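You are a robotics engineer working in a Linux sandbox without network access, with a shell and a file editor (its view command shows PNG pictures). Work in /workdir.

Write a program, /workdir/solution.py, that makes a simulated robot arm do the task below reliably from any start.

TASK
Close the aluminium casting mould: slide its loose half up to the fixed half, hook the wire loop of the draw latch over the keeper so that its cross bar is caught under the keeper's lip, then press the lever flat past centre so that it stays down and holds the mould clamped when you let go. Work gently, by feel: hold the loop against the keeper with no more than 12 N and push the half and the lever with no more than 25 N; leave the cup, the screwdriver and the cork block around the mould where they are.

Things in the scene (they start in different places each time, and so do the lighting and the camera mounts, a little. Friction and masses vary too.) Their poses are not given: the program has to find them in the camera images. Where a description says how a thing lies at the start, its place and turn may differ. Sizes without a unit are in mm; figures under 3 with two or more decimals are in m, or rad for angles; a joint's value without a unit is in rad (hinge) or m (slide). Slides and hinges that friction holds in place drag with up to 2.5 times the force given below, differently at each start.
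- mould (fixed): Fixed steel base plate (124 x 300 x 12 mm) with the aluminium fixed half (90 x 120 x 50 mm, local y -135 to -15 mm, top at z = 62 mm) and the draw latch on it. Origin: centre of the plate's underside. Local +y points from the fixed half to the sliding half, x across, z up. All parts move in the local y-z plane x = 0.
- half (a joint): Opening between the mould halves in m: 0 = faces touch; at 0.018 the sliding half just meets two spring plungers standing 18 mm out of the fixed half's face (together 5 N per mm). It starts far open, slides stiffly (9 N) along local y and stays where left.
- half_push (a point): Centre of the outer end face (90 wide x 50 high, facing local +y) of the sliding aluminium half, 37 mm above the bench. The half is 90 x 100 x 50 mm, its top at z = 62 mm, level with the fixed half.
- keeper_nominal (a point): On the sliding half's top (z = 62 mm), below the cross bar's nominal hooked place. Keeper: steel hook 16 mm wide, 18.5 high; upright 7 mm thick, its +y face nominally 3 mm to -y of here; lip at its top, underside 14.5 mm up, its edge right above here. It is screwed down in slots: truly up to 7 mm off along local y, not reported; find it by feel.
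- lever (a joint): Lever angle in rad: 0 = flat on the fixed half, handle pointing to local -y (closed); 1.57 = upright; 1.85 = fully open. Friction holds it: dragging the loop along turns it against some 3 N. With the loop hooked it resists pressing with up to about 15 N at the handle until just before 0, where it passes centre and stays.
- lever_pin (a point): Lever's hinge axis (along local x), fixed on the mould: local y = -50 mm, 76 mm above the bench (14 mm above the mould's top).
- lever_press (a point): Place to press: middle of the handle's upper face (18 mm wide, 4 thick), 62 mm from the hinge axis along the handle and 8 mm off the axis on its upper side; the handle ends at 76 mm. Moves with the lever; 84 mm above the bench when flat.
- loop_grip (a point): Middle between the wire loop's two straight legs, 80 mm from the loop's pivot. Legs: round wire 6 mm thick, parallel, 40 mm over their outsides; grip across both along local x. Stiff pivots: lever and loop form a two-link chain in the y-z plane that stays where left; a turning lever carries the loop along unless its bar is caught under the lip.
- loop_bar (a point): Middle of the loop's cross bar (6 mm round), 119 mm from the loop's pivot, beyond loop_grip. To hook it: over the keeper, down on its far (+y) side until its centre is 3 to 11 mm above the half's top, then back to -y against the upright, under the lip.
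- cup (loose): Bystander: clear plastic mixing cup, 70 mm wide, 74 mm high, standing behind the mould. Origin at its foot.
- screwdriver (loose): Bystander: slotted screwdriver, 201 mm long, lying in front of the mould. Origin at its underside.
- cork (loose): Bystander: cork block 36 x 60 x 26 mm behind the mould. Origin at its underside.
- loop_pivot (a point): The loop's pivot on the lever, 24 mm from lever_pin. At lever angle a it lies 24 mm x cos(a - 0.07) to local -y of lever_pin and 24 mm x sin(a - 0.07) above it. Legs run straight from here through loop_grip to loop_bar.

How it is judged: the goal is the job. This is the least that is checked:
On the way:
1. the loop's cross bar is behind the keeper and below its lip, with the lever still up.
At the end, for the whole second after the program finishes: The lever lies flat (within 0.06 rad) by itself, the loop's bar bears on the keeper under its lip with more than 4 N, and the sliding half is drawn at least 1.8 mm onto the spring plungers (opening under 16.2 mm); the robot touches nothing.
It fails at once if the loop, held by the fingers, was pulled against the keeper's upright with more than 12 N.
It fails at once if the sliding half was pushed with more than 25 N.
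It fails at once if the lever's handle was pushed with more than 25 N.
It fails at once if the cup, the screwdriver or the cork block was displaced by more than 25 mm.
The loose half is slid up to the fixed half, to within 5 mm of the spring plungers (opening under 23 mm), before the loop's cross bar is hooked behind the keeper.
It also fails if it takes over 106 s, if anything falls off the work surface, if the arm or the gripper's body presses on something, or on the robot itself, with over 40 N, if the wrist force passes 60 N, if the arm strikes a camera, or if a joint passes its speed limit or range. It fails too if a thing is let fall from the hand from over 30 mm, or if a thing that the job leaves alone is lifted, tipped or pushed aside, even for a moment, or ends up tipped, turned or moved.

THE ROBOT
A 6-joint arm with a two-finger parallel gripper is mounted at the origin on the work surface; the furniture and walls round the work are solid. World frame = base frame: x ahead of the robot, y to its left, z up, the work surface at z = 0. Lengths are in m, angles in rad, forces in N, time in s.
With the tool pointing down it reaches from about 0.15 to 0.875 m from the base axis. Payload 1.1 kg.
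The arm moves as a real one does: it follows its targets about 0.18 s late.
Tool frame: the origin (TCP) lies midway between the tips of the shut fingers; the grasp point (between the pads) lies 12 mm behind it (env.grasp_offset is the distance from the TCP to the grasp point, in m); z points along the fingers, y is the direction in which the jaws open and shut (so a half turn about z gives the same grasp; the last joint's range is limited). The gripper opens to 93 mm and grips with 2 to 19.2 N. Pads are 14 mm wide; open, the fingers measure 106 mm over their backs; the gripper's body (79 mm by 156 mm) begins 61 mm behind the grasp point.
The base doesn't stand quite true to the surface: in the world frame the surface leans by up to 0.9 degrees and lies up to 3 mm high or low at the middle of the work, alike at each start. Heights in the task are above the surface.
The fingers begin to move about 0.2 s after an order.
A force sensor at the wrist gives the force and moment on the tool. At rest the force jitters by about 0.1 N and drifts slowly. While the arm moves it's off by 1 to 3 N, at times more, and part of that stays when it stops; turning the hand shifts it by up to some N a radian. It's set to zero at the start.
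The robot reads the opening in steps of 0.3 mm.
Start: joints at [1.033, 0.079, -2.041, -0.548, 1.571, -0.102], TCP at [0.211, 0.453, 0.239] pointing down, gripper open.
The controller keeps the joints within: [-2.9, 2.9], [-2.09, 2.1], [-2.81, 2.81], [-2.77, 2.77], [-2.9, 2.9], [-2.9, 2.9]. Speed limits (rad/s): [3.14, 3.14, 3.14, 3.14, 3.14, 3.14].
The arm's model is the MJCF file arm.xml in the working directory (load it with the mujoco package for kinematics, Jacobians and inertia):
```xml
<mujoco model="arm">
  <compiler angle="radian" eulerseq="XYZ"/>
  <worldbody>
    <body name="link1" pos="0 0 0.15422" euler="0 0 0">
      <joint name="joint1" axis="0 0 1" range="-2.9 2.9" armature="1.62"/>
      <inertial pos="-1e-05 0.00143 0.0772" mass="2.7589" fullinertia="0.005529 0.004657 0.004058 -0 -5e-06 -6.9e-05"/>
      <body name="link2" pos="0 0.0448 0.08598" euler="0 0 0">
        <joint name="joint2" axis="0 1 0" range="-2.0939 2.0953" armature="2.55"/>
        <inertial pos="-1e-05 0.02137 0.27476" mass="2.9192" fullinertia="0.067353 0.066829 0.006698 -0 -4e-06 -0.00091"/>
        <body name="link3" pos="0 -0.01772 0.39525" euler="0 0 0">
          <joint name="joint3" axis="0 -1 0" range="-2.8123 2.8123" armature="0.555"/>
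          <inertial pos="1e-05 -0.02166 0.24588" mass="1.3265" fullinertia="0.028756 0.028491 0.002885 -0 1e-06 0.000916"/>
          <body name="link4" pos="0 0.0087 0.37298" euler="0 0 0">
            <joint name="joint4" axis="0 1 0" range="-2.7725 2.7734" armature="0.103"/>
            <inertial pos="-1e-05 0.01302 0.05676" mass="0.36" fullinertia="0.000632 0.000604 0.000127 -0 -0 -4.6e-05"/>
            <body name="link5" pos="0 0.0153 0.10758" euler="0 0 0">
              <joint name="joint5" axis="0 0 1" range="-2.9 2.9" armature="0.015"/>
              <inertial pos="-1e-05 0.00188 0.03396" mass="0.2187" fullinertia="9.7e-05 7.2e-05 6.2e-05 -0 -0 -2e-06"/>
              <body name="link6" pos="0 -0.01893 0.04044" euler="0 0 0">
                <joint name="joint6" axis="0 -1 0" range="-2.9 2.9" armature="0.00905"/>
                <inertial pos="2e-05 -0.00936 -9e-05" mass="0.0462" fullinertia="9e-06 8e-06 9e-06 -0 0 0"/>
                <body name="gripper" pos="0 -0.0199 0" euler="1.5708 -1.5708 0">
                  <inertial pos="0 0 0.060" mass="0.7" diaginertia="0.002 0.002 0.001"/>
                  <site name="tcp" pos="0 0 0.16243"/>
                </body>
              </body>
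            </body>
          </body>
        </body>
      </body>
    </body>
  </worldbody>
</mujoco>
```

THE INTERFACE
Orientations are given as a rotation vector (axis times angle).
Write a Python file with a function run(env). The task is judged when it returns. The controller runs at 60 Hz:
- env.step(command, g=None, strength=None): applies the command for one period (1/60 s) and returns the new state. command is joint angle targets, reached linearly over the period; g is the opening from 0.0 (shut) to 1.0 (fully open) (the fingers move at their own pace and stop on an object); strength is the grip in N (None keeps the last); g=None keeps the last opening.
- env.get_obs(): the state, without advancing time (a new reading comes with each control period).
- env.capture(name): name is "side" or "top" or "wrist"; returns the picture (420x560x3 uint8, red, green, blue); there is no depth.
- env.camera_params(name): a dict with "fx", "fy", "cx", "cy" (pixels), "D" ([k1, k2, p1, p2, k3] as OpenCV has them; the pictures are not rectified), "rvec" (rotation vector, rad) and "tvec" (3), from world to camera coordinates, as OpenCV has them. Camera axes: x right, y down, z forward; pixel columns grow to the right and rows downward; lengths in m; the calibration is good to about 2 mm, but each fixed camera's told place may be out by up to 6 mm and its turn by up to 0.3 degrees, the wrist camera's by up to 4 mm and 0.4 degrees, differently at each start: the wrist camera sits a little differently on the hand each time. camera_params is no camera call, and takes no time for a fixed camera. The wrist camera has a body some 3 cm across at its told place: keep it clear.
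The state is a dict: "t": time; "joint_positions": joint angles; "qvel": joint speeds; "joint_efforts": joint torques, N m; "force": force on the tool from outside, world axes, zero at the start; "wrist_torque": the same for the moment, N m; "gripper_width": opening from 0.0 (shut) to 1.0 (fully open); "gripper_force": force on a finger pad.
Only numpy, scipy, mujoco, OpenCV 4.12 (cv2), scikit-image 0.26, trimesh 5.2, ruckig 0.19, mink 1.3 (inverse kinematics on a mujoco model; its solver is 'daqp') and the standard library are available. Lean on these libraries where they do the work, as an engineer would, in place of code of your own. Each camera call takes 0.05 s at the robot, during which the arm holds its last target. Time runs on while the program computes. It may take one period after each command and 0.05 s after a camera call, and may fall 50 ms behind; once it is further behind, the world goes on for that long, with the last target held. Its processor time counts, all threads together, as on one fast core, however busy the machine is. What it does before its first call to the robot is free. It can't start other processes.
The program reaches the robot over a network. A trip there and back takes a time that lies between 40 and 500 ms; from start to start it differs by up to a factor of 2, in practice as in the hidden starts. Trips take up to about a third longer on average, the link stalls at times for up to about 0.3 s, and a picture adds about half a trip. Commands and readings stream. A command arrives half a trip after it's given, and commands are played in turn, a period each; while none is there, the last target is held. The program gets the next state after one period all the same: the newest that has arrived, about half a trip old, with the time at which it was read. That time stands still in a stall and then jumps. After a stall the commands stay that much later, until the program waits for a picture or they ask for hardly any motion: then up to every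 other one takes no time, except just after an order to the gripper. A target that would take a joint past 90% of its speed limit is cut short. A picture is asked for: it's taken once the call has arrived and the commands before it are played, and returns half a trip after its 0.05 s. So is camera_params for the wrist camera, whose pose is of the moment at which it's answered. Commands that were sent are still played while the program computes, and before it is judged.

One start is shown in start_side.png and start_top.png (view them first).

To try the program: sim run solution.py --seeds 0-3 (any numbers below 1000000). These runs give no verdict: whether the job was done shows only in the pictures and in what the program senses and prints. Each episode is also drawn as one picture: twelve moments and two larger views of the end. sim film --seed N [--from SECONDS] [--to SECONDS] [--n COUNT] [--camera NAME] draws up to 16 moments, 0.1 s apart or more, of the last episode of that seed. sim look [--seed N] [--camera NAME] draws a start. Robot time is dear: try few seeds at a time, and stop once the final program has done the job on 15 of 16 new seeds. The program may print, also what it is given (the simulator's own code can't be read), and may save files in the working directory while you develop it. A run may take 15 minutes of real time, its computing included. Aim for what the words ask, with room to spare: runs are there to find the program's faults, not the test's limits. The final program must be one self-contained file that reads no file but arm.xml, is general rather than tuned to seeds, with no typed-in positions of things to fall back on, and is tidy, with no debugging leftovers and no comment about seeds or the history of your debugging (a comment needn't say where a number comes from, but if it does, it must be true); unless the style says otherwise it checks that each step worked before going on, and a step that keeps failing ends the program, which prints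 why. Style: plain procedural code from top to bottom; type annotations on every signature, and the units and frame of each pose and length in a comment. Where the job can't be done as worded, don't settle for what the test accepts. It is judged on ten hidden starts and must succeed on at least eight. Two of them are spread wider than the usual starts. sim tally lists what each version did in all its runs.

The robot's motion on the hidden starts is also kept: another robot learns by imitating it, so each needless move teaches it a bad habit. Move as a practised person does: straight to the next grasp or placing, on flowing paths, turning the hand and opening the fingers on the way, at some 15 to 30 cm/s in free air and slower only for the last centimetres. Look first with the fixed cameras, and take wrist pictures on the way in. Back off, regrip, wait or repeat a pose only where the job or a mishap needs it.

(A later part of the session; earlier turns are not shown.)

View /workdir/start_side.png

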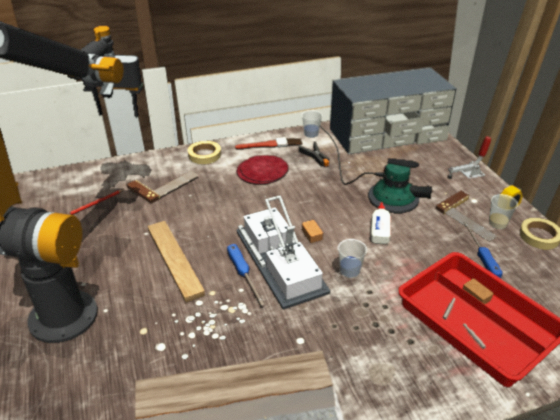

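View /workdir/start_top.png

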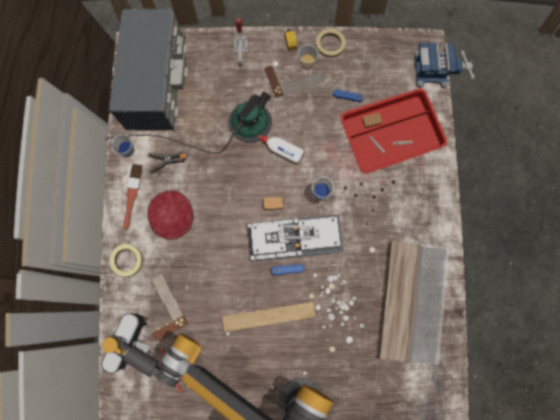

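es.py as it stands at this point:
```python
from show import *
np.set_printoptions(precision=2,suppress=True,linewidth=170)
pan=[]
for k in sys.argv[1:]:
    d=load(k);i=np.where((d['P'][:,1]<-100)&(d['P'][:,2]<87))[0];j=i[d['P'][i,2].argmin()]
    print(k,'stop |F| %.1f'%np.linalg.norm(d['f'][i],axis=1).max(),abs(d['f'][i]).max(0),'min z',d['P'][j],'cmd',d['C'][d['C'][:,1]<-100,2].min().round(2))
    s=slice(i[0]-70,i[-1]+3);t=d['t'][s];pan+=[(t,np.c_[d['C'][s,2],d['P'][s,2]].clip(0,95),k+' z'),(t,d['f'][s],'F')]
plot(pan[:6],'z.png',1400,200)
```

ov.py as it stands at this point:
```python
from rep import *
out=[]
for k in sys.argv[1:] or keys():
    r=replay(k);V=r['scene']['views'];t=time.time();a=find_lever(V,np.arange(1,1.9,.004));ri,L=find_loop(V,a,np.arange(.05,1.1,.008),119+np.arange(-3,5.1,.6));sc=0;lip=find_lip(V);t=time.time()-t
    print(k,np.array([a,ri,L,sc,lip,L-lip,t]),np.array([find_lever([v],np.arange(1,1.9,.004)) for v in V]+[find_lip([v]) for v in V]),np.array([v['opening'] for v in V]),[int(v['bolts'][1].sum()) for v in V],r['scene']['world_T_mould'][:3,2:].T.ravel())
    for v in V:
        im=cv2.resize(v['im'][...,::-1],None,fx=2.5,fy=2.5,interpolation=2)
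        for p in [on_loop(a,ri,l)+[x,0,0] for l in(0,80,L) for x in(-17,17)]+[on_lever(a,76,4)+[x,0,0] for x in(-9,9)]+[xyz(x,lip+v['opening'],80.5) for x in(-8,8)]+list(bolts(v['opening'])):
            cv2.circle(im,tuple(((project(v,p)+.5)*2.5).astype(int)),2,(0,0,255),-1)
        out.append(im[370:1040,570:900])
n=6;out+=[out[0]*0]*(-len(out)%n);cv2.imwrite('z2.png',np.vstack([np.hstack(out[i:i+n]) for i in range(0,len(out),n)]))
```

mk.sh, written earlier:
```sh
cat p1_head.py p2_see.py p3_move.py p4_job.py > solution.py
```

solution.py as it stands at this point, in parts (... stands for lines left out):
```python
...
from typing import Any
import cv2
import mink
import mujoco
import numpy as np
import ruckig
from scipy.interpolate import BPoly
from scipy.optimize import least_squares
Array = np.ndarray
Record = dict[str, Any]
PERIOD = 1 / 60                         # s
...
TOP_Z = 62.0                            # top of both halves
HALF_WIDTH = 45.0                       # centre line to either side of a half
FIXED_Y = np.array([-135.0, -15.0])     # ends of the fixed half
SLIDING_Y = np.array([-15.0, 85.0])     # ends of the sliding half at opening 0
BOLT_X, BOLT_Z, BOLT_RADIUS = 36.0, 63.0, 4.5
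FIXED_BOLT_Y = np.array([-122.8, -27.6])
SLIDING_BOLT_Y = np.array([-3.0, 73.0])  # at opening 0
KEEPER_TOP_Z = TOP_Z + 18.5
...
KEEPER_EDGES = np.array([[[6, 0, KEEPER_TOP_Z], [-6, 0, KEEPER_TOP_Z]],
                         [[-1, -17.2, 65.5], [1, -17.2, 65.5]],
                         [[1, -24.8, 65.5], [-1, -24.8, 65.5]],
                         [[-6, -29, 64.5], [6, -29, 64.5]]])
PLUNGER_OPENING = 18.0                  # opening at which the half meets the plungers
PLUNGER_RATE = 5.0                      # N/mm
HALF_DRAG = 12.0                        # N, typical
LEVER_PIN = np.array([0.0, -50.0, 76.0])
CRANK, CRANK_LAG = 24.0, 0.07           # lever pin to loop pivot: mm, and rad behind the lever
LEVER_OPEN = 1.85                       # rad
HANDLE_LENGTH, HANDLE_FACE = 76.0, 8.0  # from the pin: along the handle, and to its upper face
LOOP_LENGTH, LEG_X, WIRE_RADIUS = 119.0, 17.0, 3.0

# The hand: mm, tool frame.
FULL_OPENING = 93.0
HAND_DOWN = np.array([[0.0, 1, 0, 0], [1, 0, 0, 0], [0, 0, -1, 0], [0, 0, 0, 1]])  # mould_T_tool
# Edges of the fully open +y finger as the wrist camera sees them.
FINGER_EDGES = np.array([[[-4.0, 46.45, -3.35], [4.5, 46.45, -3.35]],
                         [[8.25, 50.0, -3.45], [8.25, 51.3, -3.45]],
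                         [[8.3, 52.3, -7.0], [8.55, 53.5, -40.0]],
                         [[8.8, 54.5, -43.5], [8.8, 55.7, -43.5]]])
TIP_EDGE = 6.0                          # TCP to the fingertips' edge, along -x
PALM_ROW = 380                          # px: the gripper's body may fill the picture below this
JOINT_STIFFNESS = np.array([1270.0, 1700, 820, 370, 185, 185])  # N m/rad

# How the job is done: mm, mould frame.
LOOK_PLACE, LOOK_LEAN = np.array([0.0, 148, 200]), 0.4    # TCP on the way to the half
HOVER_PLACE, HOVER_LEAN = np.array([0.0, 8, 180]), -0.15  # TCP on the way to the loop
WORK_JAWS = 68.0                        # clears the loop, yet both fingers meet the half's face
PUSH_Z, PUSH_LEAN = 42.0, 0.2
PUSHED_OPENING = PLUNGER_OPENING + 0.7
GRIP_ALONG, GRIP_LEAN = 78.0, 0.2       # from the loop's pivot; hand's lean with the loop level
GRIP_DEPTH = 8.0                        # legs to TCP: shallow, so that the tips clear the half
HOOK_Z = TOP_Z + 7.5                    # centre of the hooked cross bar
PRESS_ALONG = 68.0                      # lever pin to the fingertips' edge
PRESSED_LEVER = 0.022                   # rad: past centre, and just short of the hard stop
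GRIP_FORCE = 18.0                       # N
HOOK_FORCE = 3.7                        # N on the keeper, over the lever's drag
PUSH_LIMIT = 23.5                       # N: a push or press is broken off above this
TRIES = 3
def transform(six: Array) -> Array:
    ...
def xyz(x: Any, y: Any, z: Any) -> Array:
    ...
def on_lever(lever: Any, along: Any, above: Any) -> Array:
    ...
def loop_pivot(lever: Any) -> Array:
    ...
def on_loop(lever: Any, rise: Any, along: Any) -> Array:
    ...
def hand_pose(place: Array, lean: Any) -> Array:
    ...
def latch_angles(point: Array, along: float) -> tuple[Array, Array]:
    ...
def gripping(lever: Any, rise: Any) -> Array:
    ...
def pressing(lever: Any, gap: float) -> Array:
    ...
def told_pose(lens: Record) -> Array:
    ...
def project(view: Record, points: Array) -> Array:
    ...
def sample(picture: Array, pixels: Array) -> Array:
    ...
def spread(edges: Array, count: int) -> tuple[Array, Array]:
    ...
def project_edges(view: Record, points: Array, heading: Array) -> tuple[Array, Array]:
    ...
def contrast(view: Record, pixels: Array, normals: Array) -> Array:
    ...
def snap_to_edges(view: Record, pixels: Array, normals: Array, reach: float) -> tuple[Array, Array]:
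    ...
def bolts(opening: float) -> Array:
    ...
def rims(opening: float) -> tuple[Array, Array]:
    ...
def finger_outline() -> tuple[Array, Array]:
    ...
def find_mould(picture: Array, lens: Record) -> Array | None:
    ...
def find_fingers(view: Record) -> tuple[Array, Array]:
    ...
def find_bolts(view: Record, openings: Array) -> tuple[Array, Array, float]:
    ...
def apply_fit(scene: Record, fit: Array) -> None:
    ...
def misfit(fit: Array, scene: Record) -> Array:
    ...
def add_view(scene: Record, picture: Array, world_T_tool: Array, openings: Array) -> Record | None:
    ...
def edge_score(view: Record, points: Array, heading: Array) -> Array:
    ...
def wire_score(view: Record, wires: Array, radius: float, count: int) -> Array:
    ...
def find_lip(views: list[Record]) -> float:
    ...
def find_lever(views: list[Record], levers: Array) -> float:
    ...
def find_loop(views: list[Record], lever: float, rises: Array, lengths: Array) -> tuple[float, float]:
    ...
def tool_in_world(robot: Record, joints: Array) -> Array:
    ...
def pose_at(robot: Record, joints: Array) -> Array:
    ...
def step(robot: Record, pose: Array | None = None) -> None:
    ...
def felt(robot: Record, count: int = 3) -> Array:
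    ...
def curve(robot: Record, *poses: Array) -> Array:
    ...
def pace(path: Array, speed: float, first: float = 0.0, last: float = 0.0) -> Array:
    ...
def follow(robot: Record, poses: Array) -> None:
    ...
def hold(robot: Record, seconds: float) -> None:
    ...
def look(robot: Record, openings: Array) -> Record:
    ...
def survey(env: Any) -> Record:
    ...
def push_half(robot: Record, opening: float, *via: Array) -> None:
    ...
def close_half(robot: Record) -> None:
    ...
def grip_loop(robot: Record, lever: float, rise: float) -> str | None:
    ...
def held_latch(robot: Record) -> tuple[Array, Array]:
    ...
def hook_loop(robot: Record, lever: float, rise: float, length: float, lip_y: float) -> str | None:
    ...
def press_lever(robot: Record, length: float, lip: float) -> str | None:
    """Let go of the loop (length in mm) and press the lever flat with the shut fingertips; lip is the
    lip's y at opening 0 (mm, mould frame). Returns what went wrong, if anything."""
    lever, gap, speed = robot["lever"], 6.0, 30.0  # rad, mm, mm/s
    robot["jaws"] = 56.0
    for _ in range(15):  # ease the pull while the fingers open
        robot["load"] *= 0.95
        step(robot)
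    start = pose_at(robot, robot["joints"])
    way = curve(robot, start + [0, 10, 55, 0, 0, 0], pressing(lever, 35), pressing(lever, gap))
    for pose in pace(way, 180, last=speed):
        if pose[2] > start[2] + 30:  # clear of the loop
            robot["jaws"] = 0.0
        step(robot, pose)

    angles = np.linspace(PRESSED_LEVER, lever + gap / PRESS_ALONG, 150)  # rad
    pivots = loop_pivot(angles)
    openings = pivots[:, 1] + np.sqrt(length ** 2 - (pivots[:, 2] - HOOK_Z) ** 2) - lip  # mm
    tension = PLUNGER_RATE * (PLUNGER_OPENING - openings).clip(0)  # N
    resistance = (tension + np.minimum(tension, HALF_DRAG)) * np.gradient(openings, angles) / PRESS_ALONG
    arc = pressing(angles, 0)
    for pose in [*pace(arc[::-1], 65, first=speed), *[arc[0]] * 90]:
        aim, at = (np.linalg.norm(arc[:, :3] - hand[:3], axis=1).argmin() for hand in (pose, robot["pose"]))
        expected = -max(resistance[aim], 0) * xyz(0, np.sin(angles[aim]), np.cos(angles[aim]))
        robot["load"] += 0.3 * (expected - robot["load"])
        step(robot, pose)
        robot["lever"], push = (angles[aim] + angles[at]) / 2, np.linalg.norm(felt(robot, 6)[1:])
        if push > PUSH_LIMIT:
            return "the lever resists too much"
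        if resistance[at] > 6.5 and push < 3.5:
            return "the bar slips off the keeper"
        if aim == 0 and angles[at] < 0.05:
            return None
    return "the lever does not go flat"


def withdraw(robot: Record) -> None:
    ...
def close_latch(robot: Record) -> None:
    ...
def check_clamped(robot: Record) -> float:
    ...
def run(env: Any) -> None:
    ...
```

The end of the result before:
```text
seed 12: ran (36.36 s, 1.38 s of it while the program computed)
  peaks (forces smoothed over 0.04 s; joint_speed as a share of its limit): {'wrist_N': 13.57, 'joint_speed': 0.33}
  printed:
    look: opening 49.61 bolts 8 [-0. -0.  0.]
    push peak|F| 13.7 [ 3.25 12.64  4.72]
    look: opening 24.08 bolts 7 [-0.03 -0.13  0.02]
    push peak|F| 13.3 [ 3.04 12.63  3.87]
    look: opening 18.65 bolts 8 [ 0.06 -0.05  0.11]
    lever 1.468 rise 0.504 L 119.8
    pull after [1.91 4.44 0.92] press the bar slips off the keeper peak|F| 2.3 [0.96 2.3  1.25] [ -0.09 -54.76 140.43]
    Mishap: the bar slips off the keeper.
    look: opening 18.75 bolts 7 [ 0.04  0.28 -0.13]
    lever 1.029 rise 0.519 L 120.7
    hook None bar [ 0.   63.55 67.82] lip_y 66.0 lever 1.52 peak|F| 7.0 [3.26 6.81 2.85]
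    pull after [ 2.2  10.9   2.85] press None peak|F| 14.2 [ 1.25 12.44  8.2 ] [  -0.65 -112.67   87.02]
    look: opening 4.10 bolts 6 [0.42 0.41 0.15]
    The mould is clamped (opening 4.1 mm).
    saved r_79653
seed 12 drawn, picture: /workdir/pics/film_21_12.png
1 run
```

```bash
cd /workdir; python - <<'E'
def sub(s,a,b):
    assert a in s,a
    return s.replace(a,b)
s=open('p4_job.py').read()
s=sub(s,'''    arc = pressing(angles, 0)
''','''    arc, peak = pressing(angles, 0), 0.0  # hand poses; the highest push so far, N
''')
s=sub(s,'''        robot["lever"], push = (angles[aim] + angles[at]) / 2, np.linalg.norm(felt(robot, 6)[1:])
        if push > PUSH_LIMIT:''','''        robot["lever"] = (angles[aim] + angles[at]) / 2
        peak = max(peak, np.linalg.norm(felt(robot, 6)[1:])) if angles[at] < lever else 0.0
        if peak > PUSH_LIMIT:''')
s=sub(s,"if resistance[at] > 6.5 and push < 3.5:","if openings[at] < PLUNGER_OPENING - 3 and at >= aim and peak < 3.5:")
s=sub(s,"    pivots = loop_pivot(angles)\n","    pivots = loop_pivot(angles)  # mm, mould frame\n")
s=sub(s,'''    start = pose_at(robot, robot["joints"])
''','''    start = pose_at(robot, robot["joints"])  # mm and rad, mould frame
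''')
open('p4_job.py','w').write(s)
s=open('p1_head.py').read()
s=sub(s,"# How the job is done: mm, mould frame.","# How the job is done: mm, mould frame; leans in rad.")
s=sub(s,"119.0, 17.0, 3.0","119.0, 17.0, 3.0  # the length is nominal: it is fitted at each start")
open('p1_head.py','w').write(s)
E
sh mk.sh; sed -n '1,68p;/--- moving/,$p' solution.py; awk 'length>115' solution.py; sim run wrap.py --seeds 13-16; python es.py $(ls -t data/r_* | head -4 | cut -c8-12); python ov.py $(ls -t data/r_* | head -6 | cut -c8-12)
```

View /workdir/z2.png

```text
"""Close the casting mould: slide the half up, hook the loop, press the lever flat.

Units everywhere, unless a comment says otherwise: mm, rad, N, s; places in pictures in px.
Frames: world (the robot's base); mould (origin under the plate's centre, +y towards the
sliding half, z up); tool (origin at the TCP, z along the fingers, y across the jaws);
camera (as in OpenCV). A name a_T_b is the 4x4 pose of frame b in frame a, in mm.
A "pose" of the hand is six numbers in the mould frame: the TCP's place (mm), then the rotation
vector (rad) that turns the hand away from pointing straight down with its camera towards +y.
"""
from typing import Any

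import cv2
import mink
import mujoco
import numpy as np
import ruckig
from scipy.interpolate import BPoly
from scipy.optimize import least_squares

Array = np.ndarray
Record = dict[str, Any]

PERIOD = 1 / 60                         # s

# The mould: mm, mould frame.
TOP_Z = 62.0                            # top of both halves
HALF_WIDTH = 45.0                       # centre line to either side of a half
FIXED_Y = np.array([-135.0, -15.0])     # ends of the fixed half
SLIDING_Y = np.array([-15.0, 85.0])     # ends of the sliding half at opening 0
BOLT_X, BOLT_Z, BOLT_RADIUS = 36.0, 63.0, 4.5
FIXED_BOLT_Y = np.array([-122.8, -27.6])
SLIDING_BOLT_Y = np.array([-3.0, 73.0])  # at opening 0
KEEPER_TOP_Z = TOP_Z + 18.5
# Edges across the keeper, y counted from its lip edge: its top, its screw, the end of its foot.
KEEPER_EDGES = np.array([[[6, 0, KEEPER_TOP_Z], [-6, 0, KEEPER_TOP_Z]],
                         [[-1, -17.2, 65.5], [1, -17.2, 65.5]],
                         [[1, -24.8, 65.5], [-1, -24.8, 65.5]],
                         [[-6, -29, 64.5], [6, -29, 64.5]]])
PLUNGER_OPENING = 18.0                  # opening at which the half meets the plungers
PLUNGER_RATE = 5.0                      # N/mm
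HALF_DRAG = 12.0                        # N, typical
LEVER_PIN = np.array([0.0, -50.0, 76.0])
CRANK, CRANK_LAG = 24.0, 0.07           # lever pin to loop pivot: mm, and rad behind the lever
LEVER_OPEN = 1.85                       # rad
HANDLE_LENGTH, HANDLE_FACE = 76.0, 8.0  # from the pin: along the handle, and to its upper face
LOOP_LENGTH, LEG_X, WIRE_RADIUS = 119.0, 17.0, 3.0  # the length is nominal: it is fitted at each start

# The hand: mm, tool frame.
FULL_OPENING = 93.0
HAND_DOWN = np.array([[0.0, 1, 0, 0], [1, 0, 0, 0], [0, 0, -1, 0], [0, 0, 0, 1]])  # mould_T_tool
# Edges of the fully open +y finger as the wrist camera sees them.
FINGER_EDGES = np.array([[[-4.0, 46.45, -3.35], [4.5, 46.45, -3.35]],
                         [[8.25, 50.0, -3.45], [8.25, 51.3, -3.45]],
                         [[8.3, 52.3, -7.0], [8.55, 53.5, -40.0]],
                         [[8.8, 54.5, -43.5], [8.8, 55.7, -43.5]]])
TIP_EDGE = 6.0                          # TCP to the fingertips' edge, along -x
PALM_ROW = 380                          # px: the gripper's body may fill the picture below this
JOINT_STIFFNESS = np.array([1270.0, 1700, 820, 370, 185, 185])  # N m/rad

# How the job is done: mm, mould frame; leans in rad.
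LOOK_PLACE, LOOK_LEAN = np.array([0.0, 148, 200]), 0.4    # TCP on the way to the half
HOVER_PLACE, HOVER_LEAN = np.array([0.0, 8, 180]), -0.15  # TCP on the way to the loop
WORK_JAWS = 68.0                        # clears the loop, yet both fingers meet the half's face
PUSH_Z, PUSH_LEAN = 42.0, 0.2
PUSHED_OPENING = PLUNGER_OPENING + 0.7
GRIP_ALONG, GRIP_LEAN = 78.0, 0.2       # from the loop's pivot; hand's lean with the loop level
GRIP_DEPTH = 8.0                        # legs to TCP: shallow, so that the tips clear the half
HOOK_Z = TOP_Z + 7.5                    # centre of the hooked cross bar
# ---------------------------------------------------------------- moving

def tool_in_world(robot: Record, joints: Array) -> Array:
    """world_T_tool (mm) at these joint angles (rad)."""
    robot["model"].update(np.asarray(joints))
    world_T_tool = robot["model"].get_transform_frame_to_world("tcp", "site").as_matrix()
    world_T_tool[:3, 3] *= 1000
    return world_T_tool


def pose_at(robot: Record, joints: Array) -> Array:
    """Hand pose (mm and rad, mould frame) at these joint angles (rad)."""
    turned = np.linalg.inv(robot["scene"]["world_T_mould"]) @ tool_in_world(robot, joints) @ HAND_DOWN.T
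    return np.r_[turned[:3, 3], cv2.Rodrigues(turned[:3, :3])[0].ravel()]


def step(robot: Record, pose: Array | None = None) -> None:
    """Command a hand pose (mm and rad, mould frame; None holds) for a period and note what is felt.
    The joint targets lead by as much as the arm gives way while it exerts robot["load"]."""
    model, world_T_mould = robot["model"], robot["scene"]["world_T_mould"]
    model.update(robot["joints"])
    if pose is not None:
        target = world_T_mould @ transform(pose) @ HAND_DOWN
        target[:3, 3] /= 1000  # world_T_tool in m
        robot["task"].set_target(mink.SE3.from_matrix(target))
        for _ in range(2):
            model.integrate_inplace(mink.solve_ik(model, [robot["task"]], PERIOD, "daqp", 1e-8), PERIOD)
        robot["joints"] = model.q
    jacobian = np.zeros((3, 6))  # m/rad, world frame
    mujoco.mj_jacSite(model.model, model.data, jacobian, None, model.model.site("tcp").id)
    lead = jacobian.T @ world_T_mould[:3, :3] @ robot["load"] / JOINT_STIFFNESS
    robot["state"] = robot["env"].step(robot["joints"] + lead, robot["jaws"] / FULL_OPENING, GRIP_FORCE)
    robot["pose"] = pose_at(robot, robot["state"]["joint_positions"])
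    robot["velocity"] = 1000 * world_T_mould[:3, :3].T @ jacobian @ robot["state"]["qvel"]
    robot["forces"].append(world_T_mould[:3, :3].T @ robot["state"]["force"])


def felt(robot: Record, count: int = 3) -> Array:
    """Force on the hand (N, mould frame), averaged over the last readings."""
    return np.mean(robot["forces"][-count:], axis=0)


def curve(robot: Record, *poses: Array) -> Array:
    """Path of poses (mm and rad, mould frame) from the commanded one to the last, bent by the others."""
    controls = np.array([pose_at(robot, robot["joints"]), *poses])
    return BPoly(controls[:, None], [0, 1])(np.linspace(0, 1, 200))


def pace(path: Array, speed: float, first: float = 0.0, last: float = 0.0) -> Array:
    """One pose per period along a path, jerk-limited; top, first and last speeds in mm/s.
    A radian of turn counts as 150 mm of way."""
    way = np.r_[0, np.linalg.norm(np.diff(path, axis=0) * [1, 1, 1, 150, 150, 150], axis=1).cumsum()]
    wish, timing = ruckig.InputParameter(1), ruckig.Trajectory(1)
    wish.current_position, wish.current_velocity = [0.0], [first]
    wish.target_position, wish.target_velocity = [way[-1]], [last]
    wish.max_velocity, wish.max_acceleration, wish.max_jerk = [speed], [3 * speed], [15 * speed]
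    ruckig.Ruckig(1).calculate(wish, timing)
    times = np.linspace(0, timing.duration, max(2, round(timing.duration / PERIOD) + 1))[1:]
    gone = [timing.at_time(time)[0][0] for time in times]
    return np.column_stack([np.interp(gone, way, column) for column in path.T])


def follow(robot: Record, poses: Array) -> None:
    """Play hand poses (mm and rad, mould frame), a period each, easing off any load."""
    for pose in poses:
        robot["load"] = 0.85 * robot["load"]
        step(robot, pose)


def hold(robot: Record, seconds: float) -> None:
    """Keep the last target."""
    for _ in range(round(seconds / PERIOD)):
        step(robot)


def look(robot: Record, openings: Array) -> Record:
    """Take a wrist picture and refit the scene; openings (mm) are those the mould may have."""
    hold(robot, 0.35)
    for _ in range(TRIES):
        picture = robot["env"].capture("wrist")
        world_T_tool = tool_in_world(robot, robot["env"].get_obs()["joint_positions"])
        view = add_view(robot["scene"], picture, world_T_tool, openings)
        if view is not None:
            return view
    raise RuntimeError("the wrist camera does not find the mould's bolt heads")


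# ---------------------------------------------------------------- the job

def survey(env: Any) -> Record:
    """Find the mould with the top camera and set up the robot's record."""
    cv2.setNumThreads(1)
    robot = {"env": env, "model": mink.Configuration(mujoco.MjModel.from_xml_path("arm.xml")),
             "task": mink.FrameTask("tcp", "site", position_cost=1.0, orientation_cost=0.2),
             "jaws": FULL_OPENING,  # commanded opening, mm
             "load": np.zeros(3),   # force that the hand is expected to exert, N, mould frame
             "pose": None,          # measured hand pose, mm and rad, mould frame
             "velocity": None,      # measured TCP velocity, mm/s, mould frame
             "lever": None,         # the lever's angle as last seen or felt, rad
             "forces": []}          # measured forces, N, mould frame
    robot["joints"] = np.array(env.get_obs()["joint_positions"])  # commanded angles, rad
    lens = env.camera_params("wrist")
    for _ in range(TRIES):
        rough = find_mould(env.capture("top"), env.camera_params("top"))
        if rough is not None:
            robot["scene"] = {"rough": rough, "lens": lens, "views": [],
                              "told_mount": told_pose(lens) @ tool_in_world(robot, robot["joints"])}
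            apply_fit(robot["scene"], np.zeros(12))
            return robot
    raise RuntimeError("the top camera does not find the mould")


def push_half(robot: Record, opening: float, *via: Array) -> None:
    """Slide the half from its opening (mm) up to the plungers; via are poses that bend the way there."""
    speed = 18.0  # mm/s
    face_y = SLIDING_Y[1] + opening + TIP_EDGE  # TCP at first touch: mm, mould frame
    travel = opening - PUSHED_OPENING  # mm
    behind, near, end = hand_pose(xyz(0, face_y + np.array([22, 5, 0.5 - travel]), PUSH_Z), PUSH_LEAN)
    follow(robot, pace(curve(robot, *via, behind, near), 220, last=speed))

    free = felt(robot, 20)
    for pose in [*pace(curve(robot, end), speed, first=speed), *[end] * 60]:
        robot["load"] = xyz(0, -HALF_DRAG * np.clip((face_y - 1 - pose[1]) / 3, 0, 1), 0)
        step(robot, pose)
        if robot["pose"][1] > face_y + 3 or robot["pose"][2] > TOP_Z:
            free = felt(robot, 20)
        elif felt(robot)[1] - free[1] > 4:
            break
    else:
        raise RuntimeError("the fingers do not feel the sliding half")

    touch_y = robot["pose"][1]  # mm, mould frame
    end = hand_pose(xyz(0, touch_y - travel, PUSH_Z), PUSH_LEAN)
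    for pose in [*pace(curve(robot, end), 30, first=speed), *[end] * 15]:
        step(robot, pose)
        push = felt(robot, 6)[1] - free[1]
        if push > PUSH_LIMIT:
            break
        if end[1] + 2 < robot["pose"][1] < touch_y - 1:  # sliding freely: the push is its drag
            robot["load"] += 0.15 * (xyz(0, -push, 0) - robot["load"])


def close_half(robot: Record) -> None:
    """Push the half up to the plungers, and check it from above the loop."""
    follow(robot, pace(curve(robot, hand_pose(LOOK_PLACE, LOOK_LEAN)), 280))
    opening, via = look(robot, np.arange(24.0, 82, 2))["opening"], []
    robot["jaws"] = WORK_JAWS
    for _ in range(TRIES):
        push_half(robot, opening, *via)
        place = pose_at(robot, robot["joints"])[:3]  # mm, mould frame
        follow(robot, pace(curve(robot, hand_pose(place + [0, 22, 5], PUSH_LEAN),
                                 hand_pose(place + [0, 0, 150], 0), hand_pose(HOVER_PLACE, HOVER_LEAN)), 250))
        opening = look(robot, np.arange(14, opening + 3, 2))["opening"]
        if opening < PLUNGER_OPENING + 3.5:
            return
        via = hand_pose(xyz(0, SLIDING_Y[1] + opening + 40, [HOVER_PLACE[2], 2 * TOP_Z]), PUSH_LEAN)
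    raise RuntimeError(f"the half does not slide up to the plungers (opening {opening:.1f} mm)")


def grip_loop(robot: Record, lever: float, rise: float) -> str | None:
    """Take the loop by its legs, at these angles (rad). Returns what went wrong, if anything."""
    follow(robot, pace(curve(robot, gripping(lever, rise)), 150))
    robot["jaws"] = 0.0
    for _ in range(120):
        step(robot)
        width = robot["state"]["gripper_width"] * FULL_OPENING  # mm
        if abs(width - 2 * (LEG_X + WIRE_RADIUS)) < 3 and robot["state"]["gripper_force"] > GRIP_FORCE / 2:
            return None
    return "the fingers do not close on the loop's legs"


def held_latch(robot: Record) -> tuple[Array, Array]:
    """Lever angle and loop rise (rad), from where the hand that holds the loop is measured to be."""
    place, lean = robot["pose"][:3], -robot["pose"][3]  # mm and rad, mould frame
    return latch_angles(place + GRIP_DEPTH * xyz(0, np.sin(lean), np.cos(lean)), GRIP_ALONG)


def hook_loop(robot: Record, lever: float, rise: float, length: float, lip_y: float) -> str | None:
    """Swing the held loop (length in mm) from these angles (rad) down behind the lip (mm, mould frame)
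    and draw it back until the keeper is felt. Returns what went wrong, if anything."""
    speed = 10.0  # mm/s
    free = np.median(robot["forces"][-20:], axis=0)
    bend = xyz(0, lip_y + np.array([9, 9, 3]), [KEEPER_TOP_Z + 5, HOOK_Z, HOOK_Z])
    path = BPoly(bend[:, None], [0, 1])(np.linspace(0, 1, 50))  # of the bar: mm, mould frame
    swing = np.linspace([lever, rise], latch_angles(path[0], length), 100)
    follow(robot, pace(gripping(*swing.T), 190, last=40))
    follow(robot, pace(gripping(*latch_angles(path, length)), 40, first=40, last=speed))

    # Pull with a set force from the last measured place, so that late readings cannot raise it.
    aim, drag, moved = path[-1], 3.5, False  # aim of the bar: mm, mould frame; the lever's drag: N
    for _ in range(300):
        robot["lever"], rise = held_latch(robot)
        bar, force = on_loop(robot["lever"], rise, length), felt(robot) - free
        _, speed_y, speed_z = robot["velocity"]
        if bar[1] > lip_y + 3 and force[2] > max(4, force[1] / 2):  # the bar rests on something
            if bar[2] > HOOK_Z + 8 and speed_z > -2:
                return "the bar comes down on top of the keeper"
            aim[2] = np.clip(bar[2] + 2, aim[2], min(aim[2] + speed * PERIOD, HOOK_Z + 5))
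        elif moved and abs(speed_y) < 1.5 and force[1] > drag + 1.8 and abs(bar[2] - aim[2]) < 4:
            return None
        elif speed_y < -2 and abs(speed_z) < 15:
            drag, moved = drag + 0.15 * (np.clip(force[1], 2, 7.5) - drag), True
        if bar[1] < lip_y - 12:
            break
        aim[1] = np.clip(bar[1], aim[1] - speed * PERIOD, aim[1])
        level_y = min(lip_y + 3, aim[1] + 4)  # the last bit is level: the stopped loop cannot sink
        pose = gripping(*latch_angles(xyz(0, level_y, aim[2]), length))
        pose[1] += aim[1] - level_y
        robot["load"] += 0.08 * (xyz(0, -max(drag, 3.5) - HOOK_FORCE, 0) - robot["load"])
        step(robot, pose)
    return "the bar does not meet the keeper's upright"


def press_lever(robot: Record, length: float, lip: float) -> str | None:
    """Let go of the loop (length in mm) and press the lever flat with the shut fingertips; lip is the
    lip's y at opening 0 (mm, mould frame). Returns what went wrong, if anything."""
    lever, gap, speed = robot["lever"], 6.0, 30.0  # rad, mm, mm/s
    robot["jaws"] = 56.0
    for _ in range(15):  # ease the pull while the fingers open
        robot["load"] *= 0.95
        step(robot)
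    start = pose_at(robot, robot["joints"])  # mm and rad, mould frame
    way = curve(robot, start + [0, 10, 55, 0, 0, 0], pressing(lever, 35), pressing(lever, gap))
    for pose in pace(way, 180, last=speed):
        if pose[2] > start[2] + 30:  # clear of the loop
            robot["jaws"] = 0.0
        step(robot, pose)

    angles = np.linspace(PRESSED_LEVER, lever + gap / PRESS_ALONG, 150)  # rad
    pivots = loop_pivot(angles)  # mm, mould frame
    openings = pivots[:, 1] + np.sqrt(length ** 2 - (pivots[:, 2] - HOOK_Z) ** 2) - lip  # mm
    tension = PLUNGER_RATE * (PLUNGER_OPENING - openings).clip(0)  # N
    resistance = (tension + np.minimum(tension, HALF_DRAG)) * np.gradient(openings, angles) / PRESS_ALONG
    arc, peak = pressing(angles, 0), 0.0  # hand poses; the highest push so far, N
    for pose in [*pace(arc[::-1], 65, first=speed), *[arc[0]] * 90]:
        aim, at = (np.linalg.norm(arc[:, :3] - hand[:3], axis=1).argmin() for hand in (pose, robot["pose"]))
        expected = -max(resistance[aim], 0) * xyz(0, np.sin(angles[aim]), np.cos(angles[aim]))
        robot["load"] += 0.3 * (expected - robot["load"])
        step(robot, pose)
        robot["lever"] = (angles[aim] + angles[at]) / 2
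        peak = max(peak, np.linalg.norm(felt(robot, 6)[1:])) if angles[at] < lever else 0.0
        if peak > PUSH_LIMIT:
            return "the lever resists too much"
        if openings[at] < PLUNGER_OPENING - 3 and at >= aim and peak < 3.5:
            return "the bar slips off the keeper"
        if aim == 0 and angles[at] < 0.05:
            return None
    return "the lever does not go flat"


def withdraw(robot: Record) -> None:
    """After a mishap, let go and return above the loop, leaning so that a lowered lever is in view."""
    robot["jaws"] = WORK_JAWS
    follow(robot, np.linspace(pose_at(robot, robot["joints"]), robot["pose"], 15))
    above = hand_pose(xyz(0, robot["pose"][1], HOVER_PLACE[2] + 20), 0)
    follow(robot, pace(curve(robot, above, hand_pose(HOVER_PLACE, 0.2)), 200))


def close_latch(robot: Record) -> None:
    """From above the loop: hook it over the keeper and press the lever flat."""
    views = robot["scene"]["views"]  # those that show the latch as it stands
    levers, rises = np.arange(1.0, 1.9, 0.004), np.arange(0.05, 1.1, 0.008)  # rad
    lengths = LOOP_LENGTH + np.arange(-3, 5.1, 0.6)  # mm
    for _ in range(TRIES):
        lip = find_lip(robot["scene"]["views"])
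        lever = robot["lever"] = find_lever(views, levers)
        rise, length = find_loop(views, lever, rises, lengths)
        fault = (grip_loop(robot, lever, rise)
                 or hook_loop(robot, lever, rise, length, lip + views[-1]["opening"])
                 or press_lever(robot, length, lip))
        if fault is None:
            return
        print(f"Mishap: {fault}.")
        withdraw(robot)
        views = [look(robot, np.arange(0.0, 26, 2))]
        levers = np.clip(robot["lever"] + np.arange(-0.35, 0.35, 0.004), 0, LEVER_OPEN)
        rises, lengths = np.arange(-0.3, 1.1, 0.008), length + np.array([-0.6, 0, 0.6])
    raise RuntimeError(fault)


def check_clamped(robot: Record) -> float:
    """Lift off the lever and see that the latch holds by itself. Returns the opening (mm)."""
    place = pose_at(robot, robot["joints"])[:3]  # mm, mould frame
    follow(robot, pace(curve(robot, hand_pose(place + [0, 0, 30], 0), hand_pose(place + [0, 10, 75], -0.2)), 200))
    opening = look(robot, np.arange(0.0, 26, 2))["opening"]
    if opening > PLUNGER_OPENING - 1.8:
        raise RuntimeError(f"the latch does not hold the mould shut (opening {opening:.1f} mm)")
    return opening


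def run(env: Any) -> None:
    """Do the whole job, or print why it stopped."""
    try:
        robot = survey(env)
        close_half(robot)
        close_latch(robot)
        print(f"The mould is clamped (opening {check_clamped(robot):.1f} mm).")
    except RuntimeError as fault:
        print(f"Stopped: {fault}.")
seed 13: ran (19.96 s, 0.61 s of it while the program computed)
  peaks (forces smoothed over 0.04 s; joint_speed as a share of its limit): {'wrist_N': 13.11, 'joint_speed': 0.26}
  printed:
    look: opening 50.31 bolts 8 [-0.01 -0.    0.02]
    push peak|F| 14.7 [ 3.3  13.28  5.5 ]
    look: opening 19.30 bolts 7 [ 0.16 -0.12 -0.13]
    lever 1.612 rise 0.388 L 124.1
    hook None bar [ 0.   54.27 69.82] lip_y 51.2 lever 0.80 peak|F| 7.3 [3.51 6.99 2.6 ]
    pull after [1.82 9.3  2.06] press None peak|F| 5.4 [2.34 2.15 4.99] [  -0.88 -111.63   85.96]
    look: opening 14.86 bolts 6 [ 0.43  0.4  -0.04]
    The mould is clamped (opening 14.9 mm).
    saved r_18525
seed 14: ran (19.94 s, 0.61 s of it while the program computed)
  peaks (forces smoothed over 0.04 s; joint_speed as a share of its limit): {'wrist_N': 14.43, 'joint_speed': 0.29}
  printed:
    look: opening 44.40 bolts 6 [-0.   -0.    0.01]
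    push peak|F| 14.9 [ 3.98 12.53  7.47]
    look: opening 19.92 bolts 6 [ 0.25 -0.04  0.07]
    lever 1.652 rise 0.316 L 120.1
    hook None bar [ 0.   58.73 70.84] lip_y 58.9 lever 1.30 peak|F| 5.5 [3.13 5.39 1.52]
    pull after [1.26 9.28 2.81] press None peak|F| 10.9 [5.64 8.63 6.22] [  -0.37 -111.43   87.02]
    look: opening 8.16 bolts 6 [ 0.47  0.31 -0.17]
    The mould is clamped (opening 8.2 mm).
    saved r_68386
seed 15: ran (19.96 s, 0.61 s of it while the program computed)
  peaks (forces smoothed over 0.04 s; joint_speed as a share of its limit): {'wrist_N': 13.12, 'joint_speed': 0.31}
  printed:
    look: opening 48.23 bolts 7 [-0.   -0.    0.02]
    push peak|F| 13.6 [ 3.01 12.9   5.62]
    look: opening 19.20 bolts 7 [-0.06 -0.07 -0.23]
    lever 1.516 rise 0.582 L 122.3
    hook None bar [ 0.   53.97 69.8 ] lip_y 52.1 lever 0.92 peak|F| 6.2 [2.8  5.77 3.62]
    pull after [2.19 8.6  4.12] press None peak|F| 7.1 [2.32 4.13 6.73] [  -0.83 -111.8    87.1 ]
    look: opening 13.06 bolts 6 [0.33 0.62 0.04]
    The mould is clamped (opening 13.1 mm).
    saved r_36070
seed 16: ran (20.68 s, 0.62 s of it while the program computed)
  peaks (forces smoothed over 0.04 s; joint_speed as a share of its limit): {'wrist_N': 10.44, 'joint_speed': 0.29}
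  printed:
    look: opening 53.40 bolts 8 [-0.    0.    0.01]
    push peak|F| 10.8 [ 1.53 10.28  3.45]
    look: opening 19.79 bolts 7 [-0.01  0.03 -0.19]
    lever 1.520 rise 0.493 L 120.3
    hook None bar [ 0.   52.53 70.72] lip_y 52.1 lever 0.94 peak|F| 6.9 [2.18 6.73 2.39]
    pull after [ 1.45 10.34  2.61] press None peak|F| 5.1 [2.72 4.1  3.29] [  -0.78 -111.87   86.96]
    look: opening 14.23 bolts 5 [0.33 0.56 0.01]
    The mould is clamped (opening 14.2 mm).
    saved r_37399
seed 13 drawn, picture: /workdir/pics/film_25_13.png
seed 14 drawn, picture: /workdir/pics/film_25_14.png
seed 15 drawn, picture: /workdir/pics/film_25_15.png
seed 16 drawn, picture: /workdir/pics/film_25_16.png
4 run
37399 stop |F| 0.6 [0.41 0.28 0.48] min z [  -0.93 -112.17   85.19    0.01] cmd 85.34
36070 stop |F| 0.8 [0.3  0.38 0.74] min z [  -0.59 -112.33   85.31    0.01] cmd 85.25
68386 stop |F| 0.6 [0.48 0.31 0.35] min z [  -1.04 -112.09   85.55    0.01] cmd 85.66
18525 stop |F| 1.0 [0.94 0.46 0.59] min z [  -0.89 -112.12   85.37    0.01] cmd 85.48
37399 [  1.52    0.493 120.3     0.     32.3    88.      0.048] [ 1.412  1.48  43.    32.4  ] [54.224 19.793] [8, 7] [  0.013  -0.005   1.    507.607  40.034   1.106]
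36070 [  1.516   0.582 122.3     0.     32.9    89.4     0.05 ] [ 1.504  1.536 32.8   32.9  ] [48.903 19.205] [7, 7] [  0.013  -0.006   1.    510.344 117.29    1.226]
68386 [  1.652   0.316 120.1     0.     39.     81.1     0.049] [ 1.64   1.656 38.8   39.1  ] [45.18  19.917] [6, 6] [  0.016  -0.005   1.    502.345  93.459   1.433]
18525 [  1.612   0.388 124.1     0.     31.9    92.2     0.048] [ 1.6    1.612 42.7   31.8  ] [51.346 19.302] [8, 7] [  0.013  -0.007   1.    519.008  93.365   1.43 ]
79653 [  1.488   0.509 119.3     0.     43.1    76.2     0.049] [ 1.5   1.46 42.5  43.2 ] [50.338 24.084] [8, 7] [  0.012  -0.008   1.    613.364  71.492   0.213]
80389 [  1.636   0.411 120.8     0.     37.2    83.6     0.049] [ 1.58  1.64 37.4  37.1 ] [54.953 18.605] [8, 8] [  0.008  -0.008   1.    476.668  56.692   1.85 ]
```

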